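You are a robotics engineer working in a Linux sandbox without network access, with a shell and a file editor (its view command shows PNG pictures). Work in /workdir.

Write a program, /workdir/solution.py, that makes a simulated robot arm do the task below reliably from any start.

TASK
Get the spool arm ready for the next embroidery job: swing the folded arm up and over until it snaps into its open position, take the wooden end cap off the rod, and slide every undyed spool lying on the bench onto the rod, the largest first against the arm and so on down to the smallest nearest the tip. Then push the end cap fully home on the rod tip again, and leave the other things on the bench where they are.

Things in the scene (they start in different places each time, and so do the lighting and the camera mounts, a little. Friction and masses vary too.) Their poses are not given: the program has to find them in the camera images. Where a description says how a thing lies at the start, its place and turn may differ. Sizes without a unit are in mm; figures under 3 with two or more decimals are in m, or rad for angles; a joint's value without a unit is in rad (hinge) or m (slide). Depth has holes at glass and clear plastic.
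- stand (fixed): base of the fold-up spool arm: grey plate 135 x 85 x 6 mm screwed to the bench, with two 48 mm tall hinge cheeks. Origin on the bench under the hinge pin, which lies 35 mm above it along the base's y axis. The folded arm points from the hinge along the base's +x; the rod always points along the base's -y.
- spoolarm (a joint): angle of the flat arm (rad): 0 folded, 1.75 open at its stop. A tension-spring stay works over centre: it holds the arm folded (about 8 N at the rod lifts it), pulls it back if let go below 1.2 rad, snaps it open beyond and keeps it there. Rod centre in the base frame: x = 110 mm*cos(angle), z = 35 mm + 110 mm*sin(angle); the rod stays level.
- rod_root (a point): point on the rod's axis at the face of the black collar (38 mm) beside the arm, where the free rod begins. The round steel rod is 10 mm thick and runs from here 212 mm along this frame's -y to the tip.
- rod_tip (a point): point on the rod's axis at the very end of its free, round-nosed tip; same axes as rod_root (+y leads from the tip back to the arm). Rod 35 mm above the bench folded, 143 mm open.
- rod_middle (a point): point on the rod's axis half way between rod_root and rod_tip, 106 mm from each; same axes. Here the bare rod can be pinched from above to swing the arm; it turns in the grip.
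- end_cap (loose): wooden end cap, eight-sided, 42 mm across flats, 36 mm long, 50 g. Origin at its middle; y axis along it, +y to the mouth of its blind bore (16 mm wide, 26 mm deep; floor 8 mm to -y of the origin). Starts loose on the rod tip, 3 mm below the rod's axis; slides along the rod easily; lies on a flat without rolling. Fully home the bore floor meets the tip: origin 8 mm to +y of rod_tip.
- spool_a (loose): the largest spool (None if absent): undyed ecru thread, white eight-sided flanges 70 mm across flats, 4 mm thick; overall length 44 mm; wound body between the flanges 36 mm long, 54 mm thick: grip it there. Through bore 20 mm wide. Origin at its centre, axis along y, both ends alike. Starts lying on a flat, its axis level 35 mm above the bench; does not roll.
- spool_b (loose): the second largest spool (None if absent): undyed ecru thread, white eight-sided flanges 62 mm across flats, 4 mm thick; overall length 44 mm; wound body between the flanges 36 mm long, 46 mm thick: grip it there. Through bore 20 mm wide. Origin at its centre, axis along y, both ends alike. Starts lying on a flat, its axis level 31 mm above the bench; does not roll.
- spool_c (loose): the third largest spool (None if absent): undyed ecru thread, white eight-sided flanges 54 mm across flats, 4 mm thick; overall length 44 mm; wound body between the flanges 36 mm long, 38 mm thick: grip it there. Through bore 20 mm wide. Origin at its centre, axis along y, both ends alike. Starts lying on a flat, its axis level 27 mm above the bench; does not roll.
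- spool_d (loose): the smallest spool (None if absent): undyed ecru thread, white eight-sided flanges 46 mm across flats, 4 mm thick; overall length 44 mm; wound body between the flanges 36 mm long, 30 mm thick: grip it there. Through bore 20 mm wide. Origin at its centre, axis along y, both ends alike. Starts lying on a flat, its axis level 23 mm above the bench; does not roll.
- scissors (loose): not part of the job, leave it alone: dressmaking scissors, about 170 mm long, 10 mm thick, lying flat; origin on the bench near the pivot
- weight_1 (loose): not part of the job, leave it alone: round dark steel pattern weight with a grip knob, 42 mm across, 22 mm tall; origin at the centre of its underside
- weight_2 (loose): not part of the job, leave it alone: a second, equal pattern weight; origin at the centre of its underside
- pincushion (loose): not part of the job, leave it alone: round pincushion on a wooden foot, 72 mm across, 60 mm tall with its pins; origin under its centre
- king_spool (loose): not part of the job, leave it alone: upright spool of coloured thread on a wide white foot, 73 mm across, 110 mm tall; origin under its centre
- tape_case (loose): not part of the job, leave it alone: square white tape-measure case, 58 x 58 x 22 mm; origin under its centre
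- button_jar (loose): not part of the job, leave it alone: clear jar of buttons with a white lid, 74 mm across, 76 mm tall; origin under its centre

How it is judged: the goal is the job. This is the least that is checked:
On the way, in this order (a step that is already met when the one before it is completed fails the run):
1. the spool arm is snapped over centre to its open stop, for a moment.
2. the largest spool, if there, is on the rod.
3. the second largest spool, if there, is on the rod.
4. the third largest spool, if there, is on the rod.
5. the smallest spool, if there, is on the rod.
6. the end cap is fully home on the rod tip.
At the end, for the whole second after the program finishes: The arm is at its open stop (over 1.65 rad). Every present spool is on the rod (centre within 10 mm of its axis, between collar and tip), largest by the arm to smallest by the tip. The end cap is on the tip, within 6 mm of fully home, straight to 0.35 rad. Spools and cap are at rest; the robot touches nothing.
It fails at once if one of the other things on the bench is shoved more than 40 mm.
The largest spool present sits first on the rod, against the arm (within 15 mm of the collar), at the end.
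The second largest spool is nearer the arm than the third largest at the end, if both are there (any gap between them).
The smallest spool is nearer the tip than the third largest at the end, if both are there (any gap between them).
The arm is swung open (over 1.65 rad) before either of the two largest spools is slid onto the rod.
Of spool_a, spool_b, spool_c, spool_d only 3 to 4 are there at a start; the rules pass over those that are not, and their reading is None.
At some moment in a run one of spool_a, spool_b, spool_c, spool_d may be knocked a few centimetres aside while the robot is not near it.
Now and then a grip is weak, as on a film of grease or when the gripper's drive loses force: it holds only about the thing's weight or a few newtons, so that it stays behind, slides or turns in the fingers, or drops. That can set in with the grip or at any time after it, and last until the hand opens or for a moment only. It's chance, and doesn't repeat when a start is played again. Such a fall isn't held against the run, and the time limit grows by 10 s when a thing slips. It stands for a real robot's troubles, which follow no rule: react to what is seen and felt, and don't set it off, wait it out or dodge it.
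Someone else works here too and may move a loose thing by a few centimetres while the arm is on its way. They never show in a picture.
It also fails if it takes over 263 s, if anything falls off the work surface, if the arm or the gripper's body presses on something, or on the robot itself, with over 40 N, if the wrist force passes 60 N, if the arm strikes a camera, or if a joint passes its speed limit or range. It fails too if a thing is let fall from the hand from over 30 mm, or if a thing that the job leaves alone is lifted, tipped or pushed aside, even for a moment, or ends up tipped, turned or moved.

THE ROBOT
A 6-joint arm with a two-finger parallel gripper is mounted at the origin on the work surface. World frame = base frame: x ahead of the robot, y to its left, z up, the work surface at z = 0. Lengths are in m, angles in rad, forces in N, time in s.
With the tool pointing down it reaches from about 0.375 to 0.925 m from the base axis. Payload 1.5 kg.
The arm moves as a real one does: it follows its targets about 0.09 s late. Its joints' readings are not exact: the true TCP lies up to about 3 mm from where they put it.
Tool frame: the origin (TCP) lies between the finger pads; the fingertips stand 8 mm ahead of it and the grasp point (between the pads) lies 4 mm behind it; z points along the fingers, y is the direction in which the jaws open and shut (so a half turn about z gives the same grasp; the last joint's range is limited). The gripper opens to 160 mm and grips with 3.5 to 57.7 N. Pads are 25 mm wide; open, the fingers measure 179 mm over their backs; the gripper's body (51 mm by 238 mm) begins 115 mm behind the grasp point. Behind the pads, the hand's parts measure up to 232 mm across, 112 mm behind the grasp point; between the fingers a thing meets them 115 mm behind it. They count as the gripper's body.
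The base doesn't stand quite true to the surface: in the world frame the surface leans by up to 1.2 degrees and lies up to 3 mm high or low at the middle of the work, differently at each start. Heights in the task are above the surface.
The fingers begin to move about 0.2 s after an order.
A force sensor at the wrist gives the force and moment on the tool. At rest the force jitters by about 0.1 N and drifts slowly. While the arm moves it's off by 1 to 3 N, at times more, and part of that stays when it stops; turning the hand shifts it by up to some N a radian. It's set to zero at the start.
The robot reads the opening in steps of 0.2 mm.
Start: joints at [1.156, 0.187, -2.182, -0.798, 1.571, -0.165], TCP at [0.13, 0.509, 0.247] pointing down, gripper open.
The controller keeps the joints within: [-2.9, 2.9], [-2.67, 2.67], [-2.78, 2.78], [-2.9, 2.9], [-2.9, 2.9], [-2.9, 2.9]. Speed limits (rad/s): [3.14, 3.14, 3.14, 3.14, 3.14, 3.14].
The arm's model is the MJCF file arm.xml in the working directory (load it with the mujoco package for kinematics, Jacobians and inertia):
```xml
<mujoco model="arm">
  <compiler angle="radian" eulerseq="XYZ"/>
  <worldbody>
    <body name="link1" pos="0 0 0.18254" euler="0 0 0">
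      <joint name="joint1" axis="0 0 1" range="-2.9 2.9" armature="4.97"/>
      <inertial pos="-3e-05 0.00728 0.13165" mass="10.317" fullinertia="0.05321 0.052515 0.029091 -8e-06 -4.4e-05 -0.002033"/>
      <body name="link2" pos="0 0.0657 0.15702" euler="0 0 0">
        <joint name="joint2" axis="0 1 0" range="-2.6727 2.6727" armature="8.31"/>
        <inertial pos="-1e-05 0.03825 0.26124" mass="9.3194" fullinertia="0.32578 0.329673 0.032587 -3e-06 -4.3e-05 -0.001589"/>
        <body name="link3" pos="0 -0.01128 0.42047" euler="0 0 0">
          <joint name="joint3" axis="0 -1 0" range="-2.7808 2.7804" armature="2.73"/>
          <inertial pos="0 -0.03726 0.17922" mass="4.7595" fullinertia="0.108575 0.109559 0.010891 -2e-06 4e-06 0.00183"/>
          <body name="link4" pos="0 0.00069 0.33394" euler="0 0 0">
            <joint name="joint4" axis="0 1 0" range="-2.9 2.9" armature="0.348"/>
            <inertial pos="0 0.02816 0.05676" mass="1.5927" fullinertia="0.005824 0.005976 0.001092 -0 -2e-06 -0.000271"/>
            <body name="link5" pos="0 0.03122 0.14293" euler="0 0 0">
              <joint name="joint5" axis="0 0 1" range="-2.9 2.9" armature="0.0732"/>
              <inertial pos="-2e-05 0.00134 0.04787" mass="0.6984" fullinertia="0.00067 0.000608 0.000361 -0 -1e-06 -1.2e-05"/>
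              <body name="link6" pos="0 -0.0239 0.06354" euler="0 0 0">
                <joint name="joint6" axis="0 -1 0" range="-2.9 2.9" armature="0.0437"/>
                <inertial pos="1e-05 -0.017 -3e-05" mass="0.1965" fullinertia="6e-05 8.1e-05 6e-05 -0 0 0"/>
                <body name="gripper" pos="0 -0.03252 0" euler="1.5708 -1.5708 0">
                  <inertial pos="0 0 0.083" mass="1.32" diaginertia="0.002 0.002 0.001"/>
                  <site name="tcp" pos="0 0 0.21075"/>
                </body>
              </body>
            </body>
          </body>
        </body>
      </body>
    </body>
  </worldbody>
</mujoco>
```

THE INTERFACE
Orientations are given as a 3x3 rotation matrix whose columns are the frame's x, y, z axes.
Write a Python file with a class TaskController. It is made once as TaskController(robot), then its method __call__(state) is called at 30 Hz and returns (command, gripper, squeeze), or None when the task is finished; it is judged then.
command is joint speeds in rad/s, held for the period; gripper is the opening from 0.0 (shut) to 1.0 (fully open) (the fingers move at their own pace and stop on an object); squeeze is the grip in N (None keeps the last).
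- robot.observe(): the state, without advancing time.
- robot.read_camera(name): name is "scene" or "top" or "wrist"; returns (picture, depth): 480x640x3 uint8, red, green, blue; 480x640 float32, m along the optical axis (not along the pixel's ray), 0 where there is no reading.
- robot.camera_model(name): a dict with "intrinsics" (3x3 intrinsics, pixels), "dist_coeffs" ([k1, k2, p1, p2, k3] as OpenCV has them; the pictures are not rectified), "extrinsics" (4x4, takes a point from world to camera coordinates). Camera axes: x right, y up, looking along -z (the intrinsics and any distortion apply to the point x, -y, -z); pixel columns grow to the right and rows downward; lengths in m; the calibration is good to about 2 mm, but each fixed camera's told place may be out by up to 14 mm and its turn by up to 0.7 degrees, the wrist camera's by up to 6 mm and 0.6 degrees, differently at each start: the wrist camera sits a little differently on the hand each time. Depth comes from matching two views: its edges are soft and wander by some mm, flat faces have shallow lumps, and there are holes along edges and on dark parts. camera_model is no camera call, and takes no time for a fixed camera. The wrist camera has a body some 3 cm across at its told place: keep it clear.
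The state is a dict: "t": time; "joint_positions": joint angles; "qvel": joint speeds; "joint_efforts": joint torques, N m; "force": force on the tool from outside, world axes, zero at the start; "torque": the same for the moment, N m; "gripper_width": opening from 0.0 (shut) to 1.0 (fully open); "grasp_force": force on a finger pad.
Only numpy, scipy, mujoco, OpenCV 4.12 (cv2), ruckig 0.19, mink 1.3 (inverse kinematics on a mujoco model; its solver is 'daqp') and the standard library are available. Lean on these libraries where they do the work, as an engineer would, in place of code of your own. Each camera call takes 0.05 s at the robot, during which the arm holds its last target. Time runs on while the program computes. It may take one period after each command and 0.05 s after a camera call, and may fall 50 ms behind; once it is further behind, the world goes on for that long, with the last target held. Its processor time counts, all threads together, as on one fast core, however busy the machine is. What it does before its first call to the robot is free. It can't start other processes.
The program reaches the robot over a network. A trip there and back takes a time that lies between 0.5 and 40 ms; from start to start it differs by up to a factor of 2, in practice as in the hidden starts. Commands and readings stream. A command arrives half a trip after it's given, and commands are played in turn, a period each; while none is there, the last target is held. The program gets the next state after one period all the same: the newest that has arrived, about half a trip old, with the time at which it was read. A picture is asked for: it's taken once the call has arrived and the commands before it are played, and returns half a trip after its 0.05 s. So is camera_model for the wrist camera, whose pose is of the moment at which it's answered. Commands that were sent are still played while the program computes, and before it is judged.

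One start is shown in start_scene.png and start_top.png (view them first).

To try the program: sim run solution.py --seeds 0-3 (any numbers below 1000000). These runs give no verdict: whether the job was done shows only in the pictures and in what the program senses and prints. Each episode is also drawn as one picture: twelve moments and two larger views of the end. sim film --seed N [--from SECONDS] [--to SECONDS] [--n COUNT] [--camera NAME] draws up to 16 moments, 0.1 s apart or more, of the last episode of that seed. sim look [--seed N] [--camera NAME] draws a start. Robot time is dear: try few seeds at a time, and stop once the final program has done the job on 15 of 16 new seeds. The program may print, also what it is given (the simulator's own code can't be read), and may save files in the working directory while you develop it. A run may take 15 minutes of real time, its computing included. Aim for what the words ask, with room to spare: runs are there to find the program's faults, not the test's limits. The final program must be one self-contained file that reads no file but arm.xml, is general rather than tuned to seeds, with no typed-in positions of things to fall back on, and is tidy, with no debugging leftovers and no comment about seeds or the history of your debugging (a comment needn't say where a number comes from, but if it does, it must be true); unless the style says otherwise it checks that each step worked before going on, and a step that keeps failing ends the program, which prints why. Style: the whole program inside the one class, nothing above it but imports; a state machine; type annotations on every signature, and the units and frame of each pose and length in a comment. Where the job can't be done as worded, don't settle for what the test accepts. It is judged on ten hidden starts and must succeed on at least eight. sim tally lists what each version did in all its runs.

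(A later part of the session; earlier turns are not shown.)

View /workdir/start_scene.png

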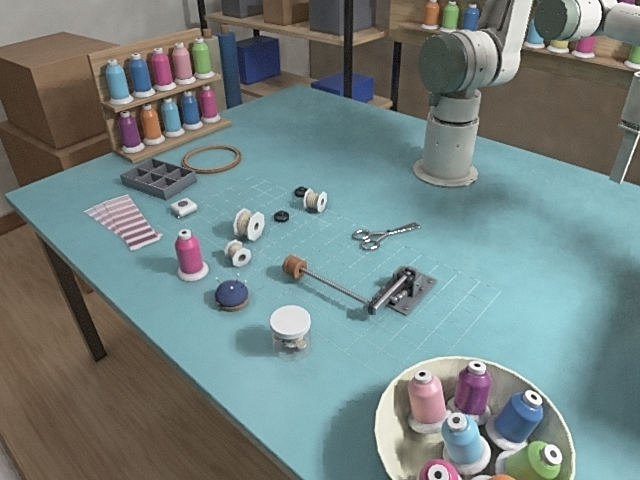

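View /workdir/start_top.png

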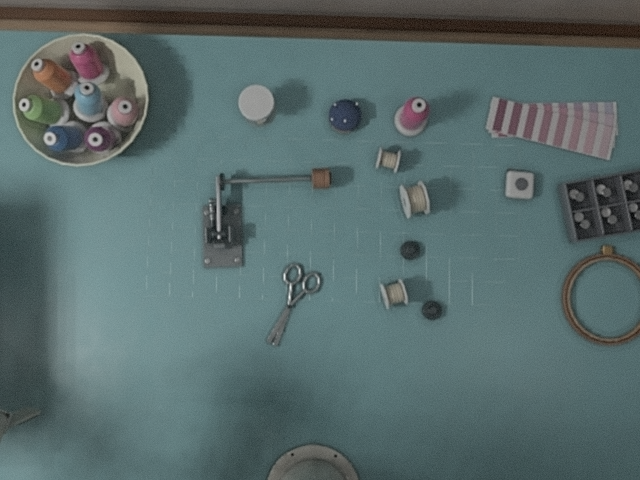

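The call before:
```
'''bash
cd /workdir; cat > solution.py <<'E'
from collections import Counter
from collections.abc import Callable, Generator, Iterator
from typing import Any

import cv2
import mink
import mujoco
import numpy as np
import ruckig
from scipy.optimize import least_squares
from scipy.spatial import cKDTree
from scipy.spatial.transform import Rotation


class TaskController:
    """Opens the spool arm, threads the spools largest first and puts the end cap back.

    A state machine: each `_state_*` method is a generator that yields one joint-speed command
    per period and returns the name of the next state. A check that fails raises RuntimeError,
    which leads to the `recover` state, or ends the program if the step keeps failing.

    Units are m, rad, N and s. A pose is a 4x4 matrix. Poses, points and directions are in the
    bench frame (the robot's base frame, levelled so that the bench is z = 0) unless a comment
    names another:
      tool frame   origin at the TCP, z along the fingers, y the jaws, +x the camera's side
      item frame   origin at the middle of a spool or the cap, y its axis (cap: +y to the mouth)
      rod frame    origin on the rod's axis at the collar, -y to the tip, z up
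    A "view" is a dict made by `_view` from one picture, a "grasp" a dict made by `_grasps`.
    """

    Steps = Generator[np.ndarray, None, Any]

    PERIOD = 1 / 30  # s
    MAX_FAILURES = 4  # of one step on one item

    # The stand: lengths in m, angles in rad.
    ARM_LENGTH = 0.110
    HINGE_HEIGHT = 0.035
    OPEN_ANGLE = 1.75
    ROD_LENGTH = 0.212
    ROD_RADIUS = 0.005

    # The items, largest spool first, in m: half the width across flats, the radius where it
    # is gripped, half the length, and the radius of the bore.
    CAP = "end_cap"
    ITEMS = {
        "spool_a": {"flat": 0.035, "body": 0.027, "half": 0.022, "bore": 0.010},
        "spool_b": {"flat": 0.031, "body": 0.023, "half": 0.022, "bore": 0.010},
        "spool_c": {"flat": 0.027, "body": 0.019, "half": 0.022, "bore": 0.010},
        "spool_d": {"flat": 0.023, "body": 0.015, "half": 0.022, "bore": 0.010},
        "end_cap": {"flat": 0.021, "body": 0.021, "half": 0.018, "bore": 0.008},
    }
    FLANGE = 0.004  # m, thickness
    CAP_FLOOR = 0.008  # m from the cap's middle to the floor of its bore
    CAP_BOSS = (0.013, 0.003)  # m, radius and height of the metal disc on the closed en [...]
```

            raise RuntimeError("the fingers met something on the way in")
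        yield from self._wait(0.15)

    def _retreat(self, distance: float) -> Steps:
        """Moves back along the fingers by `distance` (m)."""
        yield from self._glide(self._target() @ self._shift([0, 0, -distance]), 0.15)

    def _grip(self, width: float) -> Steps:
        """Closes the fingers on something that should be `width` (m) wide."""
        self.opening = 0.0
        yield from self._wait(0.35)
        yield from self._await_fingers()
        self.grip_width = self._width()
        if not -0.003 < self.grip_width - width < 0.0055:
            raise RuntimeError(f"gripped {1000 * self.grip_width:.0f} mm, not {1000 * width:.0f} mm")

    def _take(self, pose: np.ndarray) -> None:
        """Books the item at `pose` as held."""
        self.in_hand = np.linalg.inv(self._tool()) @ pose
        self.clutter = self._without(self.clutter, self.item, pose)

    def _release(self, opening: float) -> Steps:
        """Opens the fingers to `opening` (m)."""
        self.opening = min(opening, self.MAX_OPENING)
        self.in_hand = None
        yield from self._wait(0.35)
        yield from self._await_fingers()

    def _await_fingers(self) -> Steps:
        """Waits until the fingers stand still."""
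        for _ in range(30):
            before = self._width()
            yield from self._wait(0.1)
            if abs(self._width() - before) < 0.0003:
                return

    def _is_gripping(self) -> bool:
        """Whether the fingers are shut on something thicker than the rod."""
        return self.opening == 0.0 and self._width() > 3 * self.ROD_RADIUS

    def _check_grip(self) -> None:
        if not self._is_gripping():
            raise RuntimeError("it slipped out of the fingers")

    def _fit_to_thread(self) -> bool:
        """Whether the item is the next one due and sits squarely and deep enough in the fingers."""
        centre, axis = self.in_hand[:3, 3], self.in_hand[:3, 1]  # tool frame
        return bool(
            self.item == self.queue[len(self.threaded)]
            and axis[0] > np.cos(0.25)
            and abs(centre[0]) < 0.008
            and -0.015 < centre[2] < 0.004
        )

    # ------------------------------------------------------------------ planning

    def _grasps(self, name: str, pose: np.ndarray) -> Iterator[dict[str, Any]]:
        """Ways to grip an item at `pose`, best first.

        Each has its kind, the tool pose, the opening to come in with, the width to expect and
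        the standoff behind the tool pose at which the fingertips are still clear of it (all m).
        "body" is the grip for threading; "ends" and "standing" only serve to lay it down anew.
        """
        size = self.ITEMS[name]
        centre, axis = pose[:3, 3], pose[:3, 1]
        options = []  # kind, point between the pads, tool x, slant about the jaws, width
        if abs(axis[2]) > 0.7:
            top = centre + 0.6 * size["half"] * self.UP
            for k in range(8):
                facet = pose[:3, :3] @ [np.cos(k * np.pi / 4), 0, np.sin(k * np.pi / 4)]
                options += [("standing", top, facet, s * np.pi / 4, 2 * size["flat"]) for s in (1, -1)]
        else:
            if name != self.CAP and axis @ self.rod[:3, 1] < 0:
                axis = -axis
            for sign in (1, -1):
                for depth in (self.GRASP_DEPTH, 0.0):
                    options.append(("body", centre - depth * self.UP, sign * axis, 0.0, 2 * size["body"]))
            across = np.cross(axis, self.UP)
            for slant in (0.0, 0.5, -0.5, np.pi / 4, -np.pi / 4):
                options += [("ends", centre, s * across, slant, 2 * size["half"]) for s in (1, -1)]
        for kind, point, tool_x, slant, width in options:
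            tool = self._upright(point, tool_x) @ self._pose([0, slant, 0, 0, 0, 0])
            reach = self._transform(np.linalg.inv(tool) @ pose, self.surfaces[name])[:, 2].min()
            for gap, margin in ((0.012, 0.006), (0.005, 0.0025)):  # m, to the item and to others
                yield {
                    "kind": kind,
                    "tool": tool,
                    "opening": width + 2 * gap,
                    "width": width,
                    "margin": margin,
                    "standoff": self.FINGERTIP - reach + 0.008,
                }

    def _plan_grasp(self) -> dict[str, Any]:
        pose = self.poses[self.item]
        obstacles = self._without(self._obstacles(), self.item, pose)
        for grasp in self._grasps(self.item, pose):
            if self._can_reach(grasp["tool"], grasp["opening"], obstacles, grasp["margin"]):
                lifted = grasp["tool"] @ self._shift([0, 0, -0.10])
                if self._can_reach(lifted, grasp["opening"], obstacles, 0.0, loaded=True):
                    return grasp
        raise RuntimeError("there is no room for the hand")

    def _plan_pinch(self) -> np.ndarray:
        """The tool pose for pinching the rod, as near its middle as the things about it allow."""
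        obstacles = self.clutter[~self._on_arm(self.clutter)]
        for station in self.ROD_LENGTH / 2 + np.array([0.0, -0.025, 0.025, -0.05]):
            tool = self._over_rod(station, -0.009)
            if self._can_reach(tool, 0.034, obstacles, 0.005):
                return tool
        raise RuntimeError("there is no room to pinch the rod")

    def _plan_place(self) -> np.ndarray:
        """The tool pose that lays the held item at the nearest roomy spot away from the open rod."""
        here = self._tool()[:3, 3] * [1, 1, 0]
        lane = self._arm_points(self._rod_at(self.OPEN_ANGLE), [], self.ROD_LENGTH + 0.10)
        obstacles = np.vstack([self._obstacles(), lane])
        tip = self._transform(self.hinge, np.array([0, -self.ROD_LENGTH, 0])) * [1, 1, 0]
        spots = tip + np.mgrid[-0.3:0.31:0.015, -0.3:0.31:0.015, 0:1].reshape(3, -1).T
        spots = spots[np.abs(np.linalg.norm(spots, axis=1) - 0.59) < 0.17]  # well within reach
        room = cKDTree(obstacles[:, :2]).query(spots[:, :2])[0]
        cost = np.linalg.norm(spots - here, axis=1) + 8 * np.maximum(0.10 - room, 0)
        for index in np.argsort(cost):
            if room[index] < 0.06:
                continue
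            for sign in (1, -1):
                tool = self._resting_tool(spots[index], sign * self.rod[:3, 1])
                if self._under_open_rod(tool @ self.in_hand, self.queue[:-1]):
                    break
                if self._can_reach(tool, self.grip_width + 0.024, obstacles, 0.012):
                    return tool
        raise RuntimeError("there is no free place on the bench")

    def _resting_tool(self, spot: np.ndarray, along: np.ndarray) -> np.ndarray:
        """The tool pose at which the held item lies on the bench under `spot`, its axis `along`."""
        tool = self._carry_to(spot, along)
        item = self._transform(tool @ self.in_hand, self.surfaces[self.item])
        fingers = self._transform(tool, self._corners(self._hand_boxes(self.grip_width, False)))
        tool[2, 3] -= min(item[:, 2].min(), fingers[:, 2].min() - 0.004)
        return tool

    def _carry_to(self, centre: np.ndarray, along: np.ndarray | None = None) -> np.ndarray:
        """The most upright tool pose that puts the held item at `centre`, its axis `along` (the rod)."""
        along = self.rod[:3, 1] if along is None else along
        turn = Rotation.align_vectors([along, -self.UP], [self.in_hand[:3, 1], self.UP], [np.inf, 1])[0]
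        return self._pose([*turn.as_rotvec(), *(centre - turn.apply(self.in_hand[:3, 3]))])

    def _under_open_rod(self, pose: np.ndarray, load: list[str]) -> bool:
        """Whether the open rod, carrying `load`, keeps the hand from gripping an item at `pose`."""
        rod = self._arm_points(self._rod_at(self.OPEN_ANGLE), load, self.ROD_LENGTH)
        along = pose[:3, 1] * np.sign(pose[:3, 1] @ self.rod[:3, 1])
        return not self._is_clear(self._upright(pose[:3, 3], along), 0.08, rod, 0.015)

    def _can_reach(
        self, tool: np.ndarray, opening: float, obstacles: np.ndarray, margin: float, loaded: bool = False
    ) -> bool:
        """Whether the arm can take pose `tool` with the hand and the wrist clear of everything."""
        corners = self._transform(tool, self._corners(self._hand_boxes(opening, False)))
        if corners[:, 2].min() < 0.003 or not self._is_clear(tool, opening, obstacles, margin, loaded):
            return False
        if self._solve(tool) is None:
            return False
        links = np.array([self.solver.data.body(f"link{n}").xpos for n in (4, 5, 6)])
        links = self._transform(np.linalg.inv(self.bench), links)
        gaps = np.linalg.norm(obstacles[obstacles[:, 2] > 0.07, None] - links, axis=2)
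        return bool(links[:, 2].min() > 0.16 and gaps.min(initial=1.0) > 0.085)

    def _is_clear(
        self, tool: np.ndarray, opening: float, obstacles: np.ndarray, margin: float, loaded: bool = False
    ) -> bool:
        """Whether the hand, coming along its axis to pose `tool`, misses `obstacles` by `margin` (m)."""
        x, y, z = self._transform(np.linalg.inv(tool), obstacles).T
        hit = np.zeros(len(x), bool)
        for x_min, x_max, y_max, z_max in self._hand_boxes(opening, loaded) + margin * np.array([-1, 1, 1, 0.5]):
            hit |= (x > x_min) & (x < x_max) & (np.abs(y) < y_max) & (z < z_max)
        return np.count_nonzero(hit) < 3

    def _hand_boxes(self, opening: float, loaded: bool) -> np.ndarray:
        """The hand as boxes open at the back: rows of x_min, x_max, |y|_max, z_max (m, tool frame)."""
        pad = self.PAD_HALF_WIDTH
        boxes = [
            [-pad, pad, opening / 2 + 0.0095, self.FINGERTIP],  # fingertips
            [-pad, pad, opening / 2 + 0.013, self.PAD_TOP],  # finger roots
            [-0.026, 0.026, 0.119, -0.114],  # body
            [0.026, 0.105, 0.030, -0.168],  # camera
        ]
        return np.array(boxes + [[-0.04, 0.04, 0.04, 0.04]] * loaded)

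    @staticmethod
    def _corners(boxes: np.ndarray) -> np.ndarray:
        """The front corners of the hand's boxes (m, tool frame)."""
        return np.array([[x, s * y, z] for x0, x1, y, z in boxes for x in (x0, x1) for s in (1, -1)])

    def _obstacles(self) -> np.ndarray:
        """Points on all that the hand must miss: what has been seen, and the arm with its load."""
        load = self.threaded + [self.CAP] * (not self.is_uncapped)
        return np.vstack([self.clutter, self._arm_points(self.rod, load, self.ROD_LENGTH)])

    def _arm_points(self, rod: np.ndarray, load: list[str], length: float) -> np.ndarray:
        """Points on a rod `length` (m) long at pose `rod`, on its collar and on the items `load`."""
        stations = np.arange(0.0, length + 0.002, 0.002)
        parts = [np.c_[0 * stations + x, -stations, 0 * stations + 0.005] for x in (-0.005, 0.0, 0.005)]
        parts.append(np.mgrid[-0.02:0.021:0.005, 0:0.016:0.005, 0.02:0.03].reshape(3, -1).T)
        parts += [self.surfaces[name][::3] - [0, self._home(name), 0] for name in load]
        return self._transform(rod, np.vstack(parts))

    def _on_arm(self, points: np.ndarray) -> np.ndarray:
        """Which `points` belong to the bare rod or the cap on it."""
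        x, y, z = self._transform(np.linalg.inv(self.rod), points).T
        radius = np.where(y < 0.035 - self.ROD_LENGTH, 0.032, 0.014)
        return (np.hypot(x, z) < radius) & (y < 0) & (y > -self.ROD_LENGTH - 0.025)

    def _without(self, points: np.ndarray, name: str, pose: np.ndarray) -> np.ndarray:
        """`points` less those on the item `name` at `pose`."""
        size = self.ITEMS[name]
        x, y, z = self._transform(np.linalg.inv(pose), points).T
        return points[(np.hypot(x, z) > 1.09 * size["flat"] + 0.004) | (np.abs(y) > size["half"] + 0.005)]

    # ------------------------------------------------------------------ places on the rod

    def _rod_at(self, angle: float) -> np.ndarray:
        """The rod frame with the arm at `angle` (rad)."""
        return self.hinge @ self._shift(self.ARM_LENGTH * np.array([np.cos(angle), 0, np.sin(angle)]))

    def _on_axis(self, station: float) -> np.ndarray:
        """The point on the rod's axis at `station`: the distance (m) from the collar."""
        return self.rod[:3, 3] - station * self.rod[:3, 1]

    def _station(self, pose: np.ndarray) -> float:
        return float((self.rod - pose)[:3, 3] @ self.rod[:3, 1])

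    def _off_axis(self, pose: np.ndarray) -> float:
        """Distance (m) of `pose` from the rod's axis."""
        return float(np.linalg.norm(pose[:3, 3] - self._on_axis(self._station(pose))))

    def _home(self, name: str) -> float:
        """The station (m) of an item's middle when the job is done."""
        if name == self.CAP:
            return self.ROD_LENGTH - self.CAP_FLOOR
        return (2 * self.queue.index(name) + 1) * self.ITEMS[name]["half"]

    def _over_rod(self, station: float, height: float) -> np.ndarray:
        """The tool pose `height` (m) above the rod at `station` (m), the camera on the arm's side."""
        return self._upright(self._on_axis(station) + height * self.UP, self.rod[:3, 1])

    # ------------------------------------------------------------------ seeing

    def _load_camera(self, name: str) -> dict[str, Any]:
        """A camera's lens, its told pose (base frame) and its pixels' rays at 1 m depth (own frame)."""
        told = self.robot.camera_model(name)
        matrix, distortion = np.array(told["intrinsics"]), np.array(told["dist_coeffs"])
        x, y = cv2.initInverseRectificationMap(matrix, distortion, None, np.eye(3), (640, 480), cv2.CV_32FC1)
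        rays = np.dstack([x, -y, -np.ones_like(x)])
        return {"matrix": matrix, "distortion": distortion, "rays": rays, "pose": np.linalg.inv(told["extrinsics"])}

    def _look(self) -> Steps:
        """Comes to rest, takes a wrist view, updates the clutter from it and returns it."""
        yield from self._settle()
        view = self._view("wrist")
        self._update_clutter(view)
        return view

    def _view(self, camera: str) -> dict[str, Any]:
        """Takes a picture.

        Per pixel: depth (m), points (m), height above the bench as seen (m), warmth and
        brightness of the colour, and masks `sharp` (trusty depth) and `solid` (sharp, above the
        bench and not the hand). Also the poses of the camera, the tool and the bench as seen.
        """
        picture, depth = self.robot.read_camera(camera)
        self.state = self.robot.observe()
        lens, tool, is_wrist = self.cameras[camera], self._tool(), camera == "wrist"
        pose = tool @ self.mount if is_wrist else np.linalg.inv(self.bench) @ lens["pose"]
        depth = np.where(depth > 0, depth, cv2.medianBlur(depth, 3))
        local = lens["rays"] * depth[..., None]  # m, camera frame
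        floor = self._fit_floor(self._transform(pose, local[::8, ::8][depth[::8, ::8] > 0]))
        if not is_wrist:  # a fixed camera's told pose is rough: level it on the bench
            pose = self._shift(self.top_shift * (camera == "top")) @ np.linalg.inv(floor) @ pose
            floor = np.eye(4)
        step = cv2.morphologyEx(depth, cv2.MORPH_GRADIENT, np.ones((3, 3), np.uint8))
        sharp = (depth > 0) & (step < (0.008 if is_wrist else 0.05))
        height = cv2.transform(local, (np.linalg.inv(floor) @ pose)[2:3])
        free = sharp.copy()
        if is_wrist:
            x, y, z = cv2.split(cv2.transform(local, self.mount[:3]))
            finger = (np.abs(x) < 0.017) & (np.abs(np.abs(y) - self._width() / 2 - 0.007) < 0.009)
            free &= (z > -0.07) & ~(finger & (z < self.FINGERTIP + 0.008))
        red, green, blue = cv2.split(cv2.blur(picture, (3, 3)).astype(np.float32))
        brightness = red + green + blue + 1
        return {
            "lens": lens,
            "pose": pose,
            "tool": tool,
            "floor": floor,
            "noise": 0.001 if is_wrist else 0.0025,  # m
            "depth": depth,
            "points": cv2.transform(local, pose[:3]),
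            "height": height,
            "warmth": (red - blue) / brightness,
            "brightness": brightness / np.median(brightness[::8, ::8]),
            "sharp": sharp,
            "free": free,
            "solid": free & (height > (0.004 if is_wrist else 0.008)),
        }

    def _fit_floor(self, points: np.ndarray) -> np.ndarray:
        """The pose of the plane that most of the low `points` lie in, turned about their middle."""
        points = points[np.abs(points[:, 2]) < 0.04]
        if len(points) < 200:
            raise RuntimeError("the bench is not in view")
        middle = np.median(points, axis=0)
        terms = np.c_[(points - middle)[:, :2], np.ones(len(points))]
        near = np.ones(len(points), bool)
        for tolerance in (0.010, 0.005, 0.003, 0.003):  # m
            slope_x, slope_y, level = plane = np.linalg.lstsq(terms[near], points[near, 2], rcond=None)[0]
            near = np.abs(terms @ plane - points[:, 2]) < tolerance
        floor = self._pose([slope_y, -slope_x, 0, middle[0], middle[1], level])
        return floor @ self._shift([-middle[0], -middle[1], 0])

    def _height(self, view: dict[str, Any], point: np.ndarray) -> float:
        """Height (m) of `point` above the bench as `view` shows it."""
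        return float((point - view["floor"][:3, 3]) @ view["floor"][:3, 2])

    def _depth_beyond(self, view: dict[str, Any], points: np.ndarray) -> np.ndarray:
        """How far (m) beyond each point `view` sees: negative if it is hidden, NaN if unknown."""
        x, y, z = (self._transform(np.linalg.inv(view["pose"]), points) * [1, -1, -1]).T
        lens = view["lens"]
        flat = np.c_[x, y] / np.maximum(z, 0.01)[:, None]
        radius_squared = np.sum(flat**2, axis=1)
        flat *= 1 + lens["distortion"][0] * radius_squared[:, None]
        column, row = np.rint(flat * lens["matrix"].diagonal()[:2] + lens["matrix"][:2, 2]).astype(int).T
        inside = (z > 0.01) & (radius_squared < 2) & (column >= 0) & (column < 640) & (row >= 0) & (row < 480)
        seen = np.zeros(len(points))
        seen[inside] = view["depth"][row[inside], column[inside]]
        return np.where(seen > 0, seen - z, np.nan)

    def _obstacle_points(self, view: dict[str, Any]) -> np.ndarray:
        """Points, 4 mm apart, on all that `view` shows on the bench. Flat things show by colour."""
        off_colour = view["warmth"] > np.median(view["warmth"][::8, ::8]) + 0.05
        flat = view["free"] & off_colour & (np.abs(view["height"]) < 0.008)
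        mask = (cv2.medianBlur((view["solid"] | flat).astype(np.uint8), 3) > 0) & view["free"]
        mask &= (view["height"] > -0.008) & (view["height"] < 0.20)
        points = view["points"][mask].astype(float)
        points[~view["solid"][mask], 2] = 0.0
        cells = np.floor(points / 0.004).astype(np.int64) @ [1 << 24, 1 << 12, 1]
        return points[np.unique(cells, return_index=True)[1]]

    def _update_clutter(self, view: dict[str, Any]) -> None:
        """Replaces the remembered clutter by what `view` shows, wherever it is not hidden."""
        kept = self.clutter[~(self._depth_beyond(view, self.clutter) > -0.008)]
        fresh = self._obstacle_points(view)
        if self.in_hand is not None:
            fresh = fresh[np.linalg.norm(fresh - view["tool"][:3, 3], axis=1) > 0.06]
        self.clutter = np.vstack([kept, fresh])

    def _distance(self, name: str, points: np.ndarray) -> np.ndarray:
        """Signed distance (m) from an item's surface to `points` (item frame)."""
        size = self.ITEMS[name]
        x, y, z = np.abs(points[:, 0]), points[:, 1], np.abs(points[:, 2])
        radius = np.hypot(x, z)
        octagon = np.maximum(np.maximum(x, z), (x + z) / np.sqrt(2)) - size["flat"]
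        ends = np.abs(y) - size["half"]
        bore = size["bore"] - radius
        if name == self.CAP:
            boss = np.maximum(radius - self.CAP_BOSS[0], np.abs(y + size["half"]) - self.CAP_BOSS[1])
            return np.maximum(np.minimum(np.maximum(octagon, ends), boss), np.minimum(bore, y + self.CAP_FLOOR))
        flanges = np.maximum(octagon, np.abs(ends + self.FLANGE / 2) - self.FLANGE / 2)
        return np.maximum(np.minimum(flanges, np.maximum(radius - size["body"], ends)), bore)

    def _sample_surface(self, name: str) -> np.ndarray:
        """Points spread over an item's outside (m, item frame)."""
        grid = np.mgrid[-0.04:0.0401:0.001, -0.024:0.0241:0.001, -0.04:0.0401:0.001].reshape(3, -1).T
        outside = np.hypot(grid[:, 0], grid[:, 2]) > self.ITEMS[name]["bore"] + 0.001
        surface = grid[outside & (np.abs(self._distance(name, grid)) < 0.0003)]
        return surface[np.random.default_rng(0).choice(len(surface), 1200, replace=False)]

    def _fit(
        self, distance: Callable[[np.ndarray], np.ndarray], points: np.ndarray, guess: np.ndarray,
        spread: list[float], noise: float,
    ) -> np.ndarray:
        """The pose near `guess` that puts `points` on the surface where `distance` is zero.

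        `spread` is how far it may be expected to turn (rad) and move (m) about the guess's own
        axes; `noise` is the points' scatter (m).
        """
        local = self._transform(np.linalg.inv(guess), self._thin(points, 500))
        scale = np.array(spread)

        def misfit(change: np.ndarray) -> np.ndarray:
            moved = Rotation.from_rotvec(change[:3] * scale[:3]).apply(local - change[3:] * scale[3:], inverse=True)
            error = distance(moved) / noise
            return np.r_[np.sign(error) * np.sqrt(np.log1p(error**2)), change]  # Cauchy loss on the points

        change = least_squares(misfit, np.zeros(6), method="lm", max_nfev=250, xtol=1e-3, ftol=1e-4).x
        return guess @ self._pose(change * scale)

    def _fit_item(
        self, view: dict[str, Any], name: str, points: np.ndarray, guesses: list[np.ndarray], spread: list[float]
    ) -> tuple[float, np.ndarray]:
        """Fits an item to `points` from the best of `guesses`; returns the misfit (m) and the pose."""

        def distance(local: np.ndarray) -> np.ndarray:
            return self._distance(name, local)

        def misfit(pose: np.ndarray) -> float:
            gaps = np.abs(distance(self._transform(np.linalg.inv(pose), points)))
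            return float(np.minimum(gaps, 0.005).mean())

        points = self._thin(points, 500)
        poses = [self._fit(distance, points, guess, spread, 0.003) for guess in sorted(guesses, key=misfit)[:2]]
        pose = self._fit(distance, points, min(poses, key=misfit), spread, view["noise"])
        return misfit(pose), pose

    def _is_shown(self, view: dict[str, Any], name: str, pose: np.ndarray) -> bool:
        """Whether `view` shows the item's surface at `pose`, and hardly anywhere sees through it."""
        beyond = self._depth_beyond(view, self._transform(pose, self.surfaces[name]))
        tolerance = 2.5 * view["noise"]
        matched, through = np.mean(np.abs(beyond) < tolerance), np.mean(beyond > 2 * tolerance)
        self.dbg = (matched, through)
        return bool(matched > 0.12 and through < 0.6 * matched)

    def _detect(self, view: dict[str, Any], near: np.ndarray | None = None) -> dict[str, np.ndarray]:
        """The poses of the items that `view` shows low on the bench, or within 0.12 m of `near`."""
        low = view["solid"] & (view["height"] > 0.012) & (view["height"] < 0.085)
        wood = low & (view["warmth"] > 0.11)
        pale = low & ~wood & (view["warmth"] > -0.045) & (view["brightness"] > 0.75)
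        best: dict[str, tuple[float, np.ndarray]] = {}
        for mask, names in ((wood, [self.CAP]), (pale, [name for name in self.ITEMS if name != self.CAP])):
            points = view["points"][mask].astype(float)
            for spot in self._blob_centres(points):
                if near is not None and np.linalg.norm(spot - near[:2]) > 0.12:
                    continue
                own = points[np.linalg.norm(points[:, :2] - spot, axis=1) < 0.045]
                fits = [(*self._fit_on_bench(view, name, own, spot), name) for name in self._likely(view, names, own)]
                if not fits:
                    continue
                misfit, pose, name = sorted(fits, key=self._first)[0]
                shown = self._is_shown(view, name, pose)
                if getattr(self, "verbose", 0): print("   cand", name, spot.round(3), round(misfit*1000,2), np.round(self.dbg,2), pose[:3,3].round(4), pose[:3,1].round(2), [round(f[0]*1000,2) for f in fits])
                if misfit < min(0.001 + 0.6 * view["noise"], best.get(name, [1.0])[0]) and shown:
                    best[name] = (misfit, pose)
        found = {name: pose for name, (_, pose) in best.items()}
        if self.CAP in found:
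            found[self.CAP] = self._orient_cap(view, found[self.CAP])
        return found

    @staticmethod
    def _first(fit: tuple) -> float:
        return fit[0]

    @staticmethod
    def _blob_centres(points: np.ndarray) -> list[np.ndarray]:
        """The middles (m, x and y) of the compact patches that `points` cover, within the arm's reach."""
        cell, size = 0.003, 640  # m, and cells along each side of a map centred on the robot
        xy = points[np.linalg.norm(points[:, :2], axis=1) < 0.925, :2]
        covered = np.zeros((size, size), np.uint8)
        covered[tuple((xy / cell + size / 2).astype(int).T)] = 1
        covered = cv2.morphologyEx(covered, cv2.MORPH_CLOSE, np.ones((3, 3), np.uint8))
        inset = cv2.distanceTransform(covered, cv2.DIST_L2, 5) * cell
        centres = []
        while inset.max() > 0.010 and len(centres) < 25:
            row, column = np.unravel_index(np.argmax(inset), inset.shape)
            cv2.circle(inset, (int(column), int(row)), int(0.036 / cell), 0, -1)
            spot = (np.array([row, column]) + 0.5 - size / 2) * cell
            centres.append((spot + xy[np.linalg.norm(xy - spot, axis=1) < 0.04].mean(axis=0)) / 2)
        return centres

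    def _likely(self, view: dict[str, Any], names: list[str], points: np.ndarray) -> list[str]:
        """Those of `names` that are about as tall as `points`, lying or standing."""
        top = np.percentile(points[:, 2], 95) + self._height(view, points.mean(axis=0) * [1, 1, 0])
        return [
            name for name in names
            if -0.014 < top - 2 * self.ITEMS[name]["flat"] < 0.018 or abs(top - 2 * self.ITEMS[name]["half"]) < 0.007
        ]

    def _fit_on_bench(
        self, view: dict[str, Any], name: str, points: np.ndarray, spot: np.ndarray
    ) -> tuple[float, np.ndarray]:
        """Fits an item lying or standing near `spot` (m, x and y); returns misfit (m) and pose."""
        size = self.ITEMS[name]
        floor = -self._height(view, np.array([*spot, 0.0]))
        lying = floor + size["flat"]
        if name == self.CAP:  # it may be hanging on the folded rod
            lying = max(lying, np.percentile(points[:, 2], 80) - size["flat"])
        guesses = [self._pose([0, 0, yaw, *spot, lying]) for yaw in np.arange(0, np.pi, np.pi / 12)]
        standing = self._pose([np.pi / 2, 0, 0, *spot, floor + size["half"]])
        guesses += [standing @ self._pose([0, roll, 0, 0, 0, 0]) for roll in (0.0, np.pi / 8)]
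        give = 0.001 / view["noise"]
        tilt, sink = 0.03 * give**2, 0.0005 * give**2  # rad and m that it may be off the flat bench
        misfit, pose = self._fit_item(view, name, points, guesses[:-2], [tilt, tilt, 0.3, 0.01, 0.01, sink])
        upright = self._fit_item(view, name, points, guesses[-2:], [tilt, 0.3, tilt, 0.01, sink, 0.01])
        return upright if upright[0] < misfit else (misfit, pose)

    def _orient_cap(self, view: dict[str, Any], pose: np.ndarray) -> np.ndarray:
        """The cap's `pose`, turned end for end if its bore and its boss fit `view` better so."""
        points = self._points_near(view, pose[:3, 3], 0.032)
        spread = [0.03, 0.03, 0.03, 0.002, 0.002, 0.002]
        flipped = pose @ self._pose([0, 0, np.pi, 0, 0, 0])
        fits = [self._fit_item(view, self.CAP, points, [guess], spread) for guess in (pose, flipped)]
        if getattr(self, "verbose", 0): print("   orient", [round(f[0]*1000,3) for f in fits])
        return min(fits, key=self._first)[1]

    def _locate(self, view: dict[str, Any]) -> None:
        """Updates the pose of the item on the bench from `view`."""
        pose = self._detect(view, self.poses[self.item][:3, 3]).get(self.item)
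        if pose is None:
            raise RuntimeError("it is not where it was last seen")
        self.poses[self.item] = pose

    def _look_in_hand(self) -> Steps:
        """Measures the held item's pose in the fingers; returns the view."""
        self._check_grip()
        view = yield from self._look()
        self._check_grip()
        expected = view["tool"] @ self.in_hand
        size = self.ITEMS[self.item]
        points = self._points_near(view, expected[:3, 3], size["flat"] + 0.03)
        if self.is_open:  # leave out the rod and what hangs on it already
            x, y, z = self._transform(np.linalg.inv(self.rod), points).T
            on_rod = (np.hypot(x, z) < 0.007) & (y > -self.ROD_LENGTH - 0.003)
            stack = (np.hypot(x, z) < 0.05) & (y > -0.044 * len(self.threaded) - 0.001)
            points = points[~on_rod & ~stack]
        if len(points) < 200:
            raise RuntimeError("it is not seen in the fingers")
        guesses = [  # it may have slid, or turned about the jaws or its own axis
            view["tool"] @ self._pose([0, turn, 0, 0, 0, slid]) @ self.in_hand @ self._pose([0, roll, 0, 0, 0, 0])
            for turn in np.linspace(-1.2, 1.2, 9) for slid in (0.0, 0.008) for roll in (0.0, np.pi / 8)
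        ]
        misfit, pose = self._fit_item(view, self.item, points, guesses, [0.1, 0.2, 0.1, 0.005, 0.005, 0.005])
        shown = self._is_shown(view, self.item, pose)
        if getattr(self, "verbose", 0): print("   hand", round(misfit*1000,2), np.round(self.dbg,2), ((np.linalg.inv(view["tool"]) @ pose)[:3,3]*1000).round(1), (np.linalg.inv(view["tool"]) @ pose)[:3,1].round(3), self._width())
        if misfit > 0.002 or not shown:
            raise RuntimeError("it is not recognised in the fingers")
        self.in_hand = np.linalg.inv(view["tool"]) @ pose
        if self.item != self.CAP and self.in_hand[0, 1] < 0:  # both ends are alike
            self.in_hand = self.in_hand @ self._pose([0, 0, np.pi, 0, 0, 0])
        return view

    def _seen_on_rod(self, view: dict[str, Any], name: str, station: float, span: float) -> np.ndarray | None:
        """The pose of an item that hangs on the rod between `station` and `span` (m) beyond, or None."""
        size = self.ITEMS[name]
        points = view["points"][view["solid"]].astype(float)
        x, y, z = self._transform(np.linalg.inv(self.rod), points).T
        radius = np.hypot(x, z)
        between = (-y > station - size["half"] + 0.001) & (-y < station + span + size["half"])
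        points = points[between & (radius > 0.008) & (radius < 1.1 * size["flat"] + 0.01)]
        if len(points) < 200:
            return None
        sag = size["bore"] - self.ROD_RADIUS
        guesses = [
            self.rod @ self._pose([0, roll, 0, 0, -place, -sag])
            for place in np.arange(station, station + span, 0.005) for roll in np.arange(3) * np.pi / 12
        ]
        misfit, pose = self._fit_item(view, name, points, guesses, [0.05, 0.2, 0.05, 0.003, 0.005, 0.003])
        shown = self._is_shown(view, name, pose)
        if getattr(self, "verbose", 0): print("   onrod", name, round(misfit*1000,2), np.round(self.dbg,2), ((np.linalg.inv(self.rod) @ pose)[:3,3]*1000).round(1), (np.linalg.inv(self.rod) @ pose)[:3,1].round(3))
        return pose if shown and self._off_axis(pose) < 0.009 else None

    def _rod_beside_cap(self, view: dict[str, Any], cap: np.ndarray) -> np.ndarray:
        """A rough rod frame: the line from the point `cap` that is best covered at the rod's height."""
        points = view["points"][view["solid"] & (np.abs(view["height"] - self.HINGE_HEIGHT) < 0.010)]
        tree = cKDTree(points[:, :2])
        headings = np.radians(np.arange(0, 360, 0.5))
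        lines = np.c_[np.cos(headings), np.sin(headings)]
        probes = cap[:2] + lines[:, None] * np.linspace(0.03, 0.19, 33)[:, None]
        gaps = np.minimum(tree.query(probes, distance_upper_bound=0.012)[0], 0.012).mean(axis=1)
        if gaps.min() > 0.004:
            raise RuntimeError("no rod is seen at the cap")
        line = lines[gaps < gaps.min() + 0.0005].mean(axis=0)
        height = self.HINGE_HEIGHT - self._height(view, cap * [1, 1, 0])
        rod = self._pose([0, 0, np.arctan2(-line[0], line[1]), cap[0], cap[1], height])
        return rod @ self._shift([0, self._home(self.CAP), 0])

    def _fit_rod(self, view: dict[str, Any], first: float, last: float, turn: bool = False) -> np.ndarray:
        """The rod frame, moved (and if `turn`, turned) to fit the rod between two stations (m)."""

        def distance(local: np.ndarray) -> np.ndarray:
            return np.hypot(local[:, 0], local[:, 2]) - self.ROD_RADIUS

        points = view["points"][view["solid"]].astype(float)
        local = self._transform(np.linalg.inv(self.rod), points)
        chosen = (distance(local) < 0.008) & (-local[:, 1] > first) & (-local[:, 1] < last)
        if np.count_nonzero(chosen) < 80:
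            raise RuntimeError("the rod is not where it should be")
        middle = self._shift([0, -(first + last) / 2, 0])
        start = self._shift([np.median(local[chosen, 0]), 0, np.median(local[chosen, 2]) - 0.0045])
        swivel = 0.02 if turn else 1e-6
        spread = [swivel, 1e-6, swivel, 0.005, 1e-6, 0.005]
        rod = self._fit(distance, points[chosen], self.rod @ start @ middle, spread, view["noise"]) @ np.linalg.inv(middle)
        if getattr(self, "verbose", 0): print("   rod", (rod[:3,3]*1000).round(1), rod[:3,1].round(4), "h", round(1000*self._height(view, rod[:3,3]),1), round(1000*self._height(view, rod[:3,3]-.2*rod[:3,1]),1), chosen.sum())
        return rod

    def _fit_collar(self, view: dict[str, Any]) -> np.ndarray:
        """The rod frame, slid along the rod to the collar's face."""
        x, y, z = self._transform(np.linalg.inv(self.rod), view["points"][view["solid"]]).T
        rim = (np.abs(np.hypot(x, z) - 0.0145) < 0.0055) & (z > 0) & (np.abs(y) < 0.03)
        if np.count_nonzero(rim) < 20:
            raise RuntimeError("the collar is not seen")
        if getattr(self, "verbose", 0): print("   collar", np.percentile(y[rim], [2,5,10,25,50])*1000, rim.sum())
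        return self.rod @ self._shift([0, np.percentile(y[rim], 5), 0])

    def _fit_fingers(self, view: dict[str, Any]) -> np.ndarray:
        """The correction (tool frame) that puts the fingers in `view` where they are known to be."""
        half = self._width() / 2

        def distance(local: np.ndarray) -> np.ndarray:
            sides, z = np.abs(local[:, 0]) - self.PAD_HALF_WIDTH, local[:, 2]
            inner = half - np.abs(local[:, 1])
            pad = np.maximum(inner, self.PAD_TOP - z)
            return np.maximum(np.maximum(np.minimum(pad, inner + self.PAD_THICKNESS), sides), z - self.FINGERTIP)

        points = self._transform(np.linalg.inv(view["tool"]), view["points"][view["sharp"]])
        points = points[(np.abs(distance(points)) < 0.012) & (points[:, 2] > -0.10)]
        if len(points) < 1000:
            raise RuntimeError("the wrist camera does not see the fingers")
        told = self._shift(self.mount[:3, 3])

        def misfit(change: np.ndarray) -> np.ndarray:
            moved = self._transform(told @ self._pose(change) @ np.linalg.inv(told), points)
            return np.r_[distance(moved) / 0.0005, change / [0.005, 0.005, 0.005, 0.004, 0.004, 0.004]]

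        points = self._thin(points, 4000)
        change = least_squares(misfit, np.zeros(6), loss="soft_l1", x_scale=0.005).x
        if getattr(self, "verbose", 0): print("   fingers", np.degrees(change[:3]).round(2), (change[3:]*1000).round(1), np.median(np.abs(misfit(change))))
        return told @ self._pose(change) @ np.linalg.inv(told)

    @staticmethod
    def _points_near(view: dict[str, Any], centre: np.ndarray, radius: float) -> np.ndarray:
        """The solid points of `view` within `radius` (m) of `centre`."""
        points = view["points"][view["solid"]].astype(float)
        return points[np.linalg.norm(points - centre, axis=1) < radius]

    @staticmethod
    def _thin(points: np.ndarray, count: int) -> np.ndarray:
        """At most `count` of `points`, evenly chosen."""
        return points[np.linspace(0, len(points) - 1, min(count, len(points))).astype(int)]

    # ------------------------------------------------------------------ moving

    def _travel(self, goal: np.ndarray) -> Steps:
        """Goes to tool pose `goal`, rising on the way no higher than the things in between ask."""
        start = self._target()
        if np.linalg.norm((goal - start)[:3, 3]) < 0.002 and self._turn(goal, start) < 0.02:
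            return
        obstacles = self._obstacles()
        obstacles = obstacles[obstacles[:, 2] > 0.02]
        loaded = self.in_hand is not None
        opening = max(self.opening, self._width())
        for level in np.arange(min(start[2, 3], goal[2, 3]), self.CRUISE_HEIGHT + 0.09, 0.03):
            ends = [self._shift(max(level - pose[2, 3], 0.0) * self.UP) @ pose for pose in (start, goal)]
            first, last = self._solve(ends[0], self.joints), self._solve(ends[1])
            if first is None or last is None:
                raise RuntimeError("the place is out of reach")
            count = 4 + int(np.abs(last - first).max() / 0.05)
            way = (self._forward(joints) for joints in np.linspace(first, last, count))
            if all(self._is_clear(pose, opening, obstacles, 0.010, loaded) for pose in way):
                break
        else:
            raise RuntimeError("there is no free way")
        yield from self._glide(ends[0], 0.25)
        begin, rest = self.joints.copy(), self._force()
        for moved in self._profile(last - begin, [0.9, 0.7, 0.9, 1.2, 1.2, 1.8], [1.8, 1.5, 1.8, 3.0, 3.0, 4.0]):
            if np.linalg.norm(self._force() - rest) > 20.0:
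                raise RuntimeError("the hand struck something")
            yield self._command(begin + moved)
        if (yield from self._glide(goal, 0.15, 12.0)):
            raise RuntimeError("the hand struck something")

    def _glide(self, goal: np.ndarray, speed: float, limit: float = np.inf) -> Steps:
        """Moves straight to tool pose `goal` at up to `speed` (m/s).

        Stops, and returns True, if the force changes by more than `limit` (N).
        """
        start, rest = self._target(), self._force()
        change = np.r_[Rotation.from_matrix(goal[:3, :3] @ start[:3, :3].T).as_rotvec(), (goal - start)[:3, 3]]
        length = max(np.linalg.norm(change[3:]), 0.05 * np.linalg.norm(change[:3]))
        if length < 0.0001:
            return False
        for (gone,) in self._profile([length], speed, min(0.8, 6 * speed)):
            if np.linalg.norm(self._force() - rest) > limit:
                yield from self._ease_off(change[3:] / length)
                return True
            pose = self._pose(change * gone / length)
            pose[:3, :3] = pose[:3, :3] @ start[:3, :3]
            pose[:3, 3] += start[:3, 3]
            yield self._track(pose)
        return False

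    def _slide(self, distance: float, speed: float, limit: float) -> Steps:
        """Moves the held item `distance` (m) along the rod towards the arm at up to `speed` (m/s).

        Sideways it keeps to its line but gives way to the rod. Stops, and returns True, if the
        force against the motion passes `limit` (N).
        """
        start, rest = self._target(), self._force()
        along = self.rod[:3, 1] * np.sign(distance)
        sideways = np.eye(3) - np.outer(along, along)
        give, trim = np.zeros(3), np.zeros(3)  # m: yielded to the force, and against servo error
        for (gone,) in self._profile([abs(distance)], speed, 0.2):
            self._check_grip()
            force = self._force() - rest
            push = sideways @ force
            if -force @ along > limit or np.linalg.norm(push) > 25.0:
                yield from self._ease_off(along)
                return True
            yielded = 0.0006 * push * max(1 - 1.5 / (np.linalg.norm(push) + 1e-9), 0.0) * self.PERIOD
            give += yielded
            if not yielded.any():
                trim += 2.0 * sideways @ ((start - self._tool())[:3, 3] + give) * self.PERIOD
            yield self._track(self._shift(gone * along + give + trim) @ start)
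        return False

    def _ease_off(self, direction: np.ndarray) -> Steps:
        """On contact, takes back the lead that the target has over the arm in `direction`."""
        target = self._target()
        lead = max((target - self._tool())[:3, 3] @ direction, 0.0) + 0.0003
        yield self._track(self._shift(-lead * direction) @ target)
        yield from self._wait(0.25)

    def _settle(self) -> Steps:
        """Waits until the arm is at rest, then squares the booked target with the joint readings."""
        yield from self._wait(0.25)
        for _ in range(20):
            if np.abs(self.state["qvel"]).max() < 0.006:
                break
            yield np.zeros(6)
        error = self.state["joint_positions"] - self.joints
        self.joints = self.joints + error * (1.0 if np.abs(error).max() > 0.004 else 0.2)

    def _wait(self, seconds: float) -> Steps:
        for _ in range(round(seconds / self.PERIOD)):
            yield np.zeros(6)

    def _profile(self, change: Any, speed: Any, acceleration: Any) -> Iterator[np.ndarray]:
        """A jerk-limited way from zero to `change`, one point per period, all axes in step."""
        count = len(change)
        request, trajectory = ruckig.InputParameter(count), ruckig.Trajectory(count)
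        request.target_position = list(change)
        request.max_velocity = list(np.broadcast_to(speed, count))
        request.max_acceleration = list(np.broadcast_to(acceleration, count))
        request.max_jerk = list(8 * np.broadcast_to(acceleration, count))
        request.synchronization = ruckig.Synchronization.Phase
        ruckig.Ruckig(count).calculate(request, trajectory)
        for tick in range(1, int(trajectory.duration / self.PERIOD) + 2):
            yield np.array(trajectory.at_time(min(tick * self.PERIOD, trajectory.duration))[0])

    def _track(self, tool: np.ndarray) -> np.ndarray:
        """The command that takes the target to the nearby tool pose `tool` in one period."""
        joints = self._solve(tool, self.joints)
        if joints is None:
            raise RuntimeError("the way leads out of reach")
        return self._command(joints)

    def _command(self, joints: np.ndarray) -> np.ndarray:
        """Joint speeds (rad/s) towards `joints` (rad); books them on the target."""
        speeds = (joints - self.joints) / self.PERIOD
        speeds /= max(np.abs(speeds).max() / 2.0, 1.0)
        self.joints = self.joints + speeds * self.PERIOD
        return speeds

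    def _solve(self, tool: np.ndarray, seed: np.ndarray | None = None) -> np.ndarray | None:
        """Joint angles (rad) for tool pose `tool`, or None. Without a `seed` it keeps room at the limits."""
        room = 0.01  # rad
        if seed is None:
            room = 0.08
            bearing = np.arctan2(tool[1, 3], tool[0, 3])
            twist = (bearing - np.arctan2(tool[1, 0], tool[0, 0]) + np.pi) % (2 * np.pi) - np.pi
            seed = np.r_[bearing, self.park_joints[1:5], np.clip(twist, -2.8, 2.8)]
        self.solver.update(seed)
        self.tcp_task.set_target(mink.SE3.from_matrix(self.bench @ tool))
        for _ in range(25):
            speeds = mink.solve_ik(self.solver, [self.tcp_task], 1.0, "daqp", 1e-6, limits=self.joint_limits)
            self.solver.integrate_inplace(speeds / max(np.abs(speeds).max() / 0.5, 1.0), 1.0)
            if np.linalg.norm(self.tcp_task.compute_error(self.solver)) < 2e-5:
                joints = self.solver.q.copy()
                return joints if np.all(np.abs(joints) < self.model.jnt_range[:, 1] - room) else None
        return None

    def _forward(self, joints: np.ndarray) -> np.ndarray:
        """The tool pose at `joints` (rad)."""
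        self.solver.update(joints)
        return np.linalg.inv(self.bench) @ self.solver.get_transform_frame_to_world("tcp", "site").as_matrix()

    def _tool(self) -> np.ndarray:
        """The tool pose as read."""
        return self._forward(self.state["joint_positions"])

    def _target(self) -> np.ndarray:
        """The tool pose as commanded."""
        return self._forward(self.joints)

    def _force(self) -> np.ndarray:
        """The force on the tool (N)."""
        return self.bench[:3, :3].T @ self.state["force"]

    def _width(self) -> float:
        """The fingers' opening as read (m)."""
        return self.state["gripper_width"] * self.MAX_OPENING

    # ------------------------------------------------------------------ poses

    @staticmethod
    def _pose(vector: Any) -> np.ndarray:
        """A pose from a rotation vector (rad) followed by a position (m)."""
        pose = np.eye(4)
        pose[:3, :3] = Rotation.from_rotvec(vector[:3]).as_matrix()
        pose[:3, 3] = vector[3:]
        return pose

    @staticmethod
    def _shift(offset: Any) -> np.ndarray:
        """The pose of a pure shift by `offset` (m)."""
        pose = np.eye(4)
        pose[:3, 3] = offset
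        return pose

    def _upright(self, position: np.ndarray, tool_x: np.ndarray) -> np.ndarray:
        """The tool pose pointing straight down at `position` (m), its x axis towards `tool_x`."""
        return self._pose([0, 0, np.arctan2(tool_x[1], tool_x[0]), *position]) @ np.diag([1.0, -1, -1, 1])

    @staticmethod
    def _transform(pose: np.ndarray, points: np.ndarray) -> np.ndarray:
        return points @ pose[:3, :3].T + pose[:3, 3]

    @staticmethod
    def _turn(first: np.ndarray, second: np.ndarray) -> float:
        """The angle (rad) between two poses."""
        return float(Rotation.from_matrix(first[:3, :3].T @ second[:3, :3]).magnitude())
E
sed -i 's/        self.machine = self._run()/        self.reseats = 0\n        self.machine = self._run()/' solution.py
cat > dev/off.py <<'E'
import pickle,numpy as np,glob,sys,time
sys.path.insert(0,'.')
from solution import TaskController as TC
np.set_printoptions(precision=4,suppress=True,linewidth=170)
class R:
    def camera_model(s,n): return s.o['top' if n=='scene' and n not in s.o else n][0]
    def read_camera(s,n): return s.o[n][1:]
    def observe(s): return s.o['st']
def start(o):
    r=R(); r.o=o; c=TC(r); c.verbose=1; c.state=o['st']
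    for _ in c._state_calibrate(): pass
    return c,r
if __name__=='__main__':
  for f in sorted(glob.glob('data/s_*')):
    c,r=start(pickle.load(open(f,'rb')))
    t=time.time(); v=c._view('top'); t1=time.time(); d=c._detect(v); print(f,sorted(d),t1-t,time.time()-t1, c.mount[:3,3])
    print(c._rod_beside_cap(v,d['end_cap'][:3,3])[:3,[1,3]].T.ravel(), len(c._obstacle_points(v)))
E
OMP_NUM_THREADS=1 python dev/off.py
```

```text
   fingers [ 0.27  0.22 -0.27] [-4.  -1.2 -3.5] 0.6556643672192803
   cand end_cap [ 0.62 -0.02] 1.62 [0.31 0.27] [ 0.6198 -0.0248  0.0313] [-0.04  1.    0.  ] [1.62]
   cand spool_a [0.793 0.11 ] 4.75 [0.03 0.03] [0.7928 0.1098 0.0353] [-0.79  0.61 -0.  ] [4.75, 4.98]
   cand spool_a [0.743 0.413] 3.37 [0.22 0.34] [0.7424 0.4108 0.0351] [-1.   -0.04 -0.  ] [3.37, 3.57]
   cand spool_a [ 0.607 -0.223] 1.48 [0.38 0.07] [ 0.6002 -0.2238  0.035 ] [0.2  0.98 0.  ] [1.48, 3.21, 4.06]
   cand spool_b [ 0.454 -0.134] 1.53 [0.33 0.1 ] [ 0.453  -0.1368  0.0311] [-0.38  0.92  0.  ] [3.19, 1.53, 3.32, 4.15]
   cand spool_c [0.488 0.004] 1.65 [0.26 0.27] [0.4868 0.0058 0.0269] [-0.01  1.    0.  ] [2.56, 2.44, 1.65, 2.76]
   cand spool_a [0.688 0.483] 3.55 [0.13 0.43] [0.6892 0.4828 0.0351] [-0.14  0.99 -0.  ] [3.55, 3.84]
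   cand spool_d [0.708 0.015] 1.4 [0.32 0.22] [0.707  0.0121 0.0231] [-0.21 -0.98 -0.  ] [2.83, 2.23, 1.9, 1.4]
   cand spool_a [0.817 0.384] 3.43 [0.13 0.35] [0.8286 0.389  0.0351] [-0.68  0.73 -0.  ] [3.43, 3.67]
   cand spool_c [0.586 0.212] 2.57 [0.2  0.38] [0.5831 0.2042 0.027 ] [-0.77 -0.64 -0.  ] [2.84, 2.75, 2.57, 2.87]
   cand spool_a [0.759 0.435] 3.21 [0.13 0.12] [0.7592 0.4328 0.035 ] [-0.75  0.66 -0.  ] [3.21, 3.35]
   cand spool_a [ 0.065 -0.041] 3.25 [0.14 0.26] [ 0.0544 -0.035   0.0351] [-0.99 -0.14 -0.01] [3.25]
   cand spool_a [0.072 0.035] 3.41 [0.15 0.31] [0.0626 0.0326 0.0351] [-0.95  0.31 -0.01] [3.41]
   cand spool_a [0.701 0.569] 3.64 [0.08 0.21] [0.7047 0.5706 0.0353] [-0.04  1.    0.  ] [3.64]
   cand spool_a [0.761 0.388] 3.63 [0.12 0.32] [0.7642 0.393  0.0351] [-0.76 -0.65 -0.  ] [3.63]
   cand spool_a [ 0.043 -0.063] 2.39 [0.25 0.58] [ 0.0658 -0.0632  0.0351] [-0.74  0.67 -0.  ] [2.39, 3.23]
   cand spool_a [ 0.587 -0.232] 1.39 [0.37 0.07] [ 0.5999 -0.2235  0.035 ] [-0.18 -0.98 -0.  ] [1.39, 3.65, 4.01]
data/s_1799219032345525536.pkl ['spool_a', 'spool_b'] 0.01703643798828125 1.9667329788208008 [ 0.076  -0.0056 -0.1933]
Traceback (most recent call last):
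  File "/workdir/dev/off.py", line 17, in <module>
    print(c._rod_beside_cap(v,d['end_cap'][:3,3])[:3,[1,3]].T.ravel(), len(c._obstacle_points(v)))
                              ~^^^^^^^^^^^
KeyError: 'end_cap'
```

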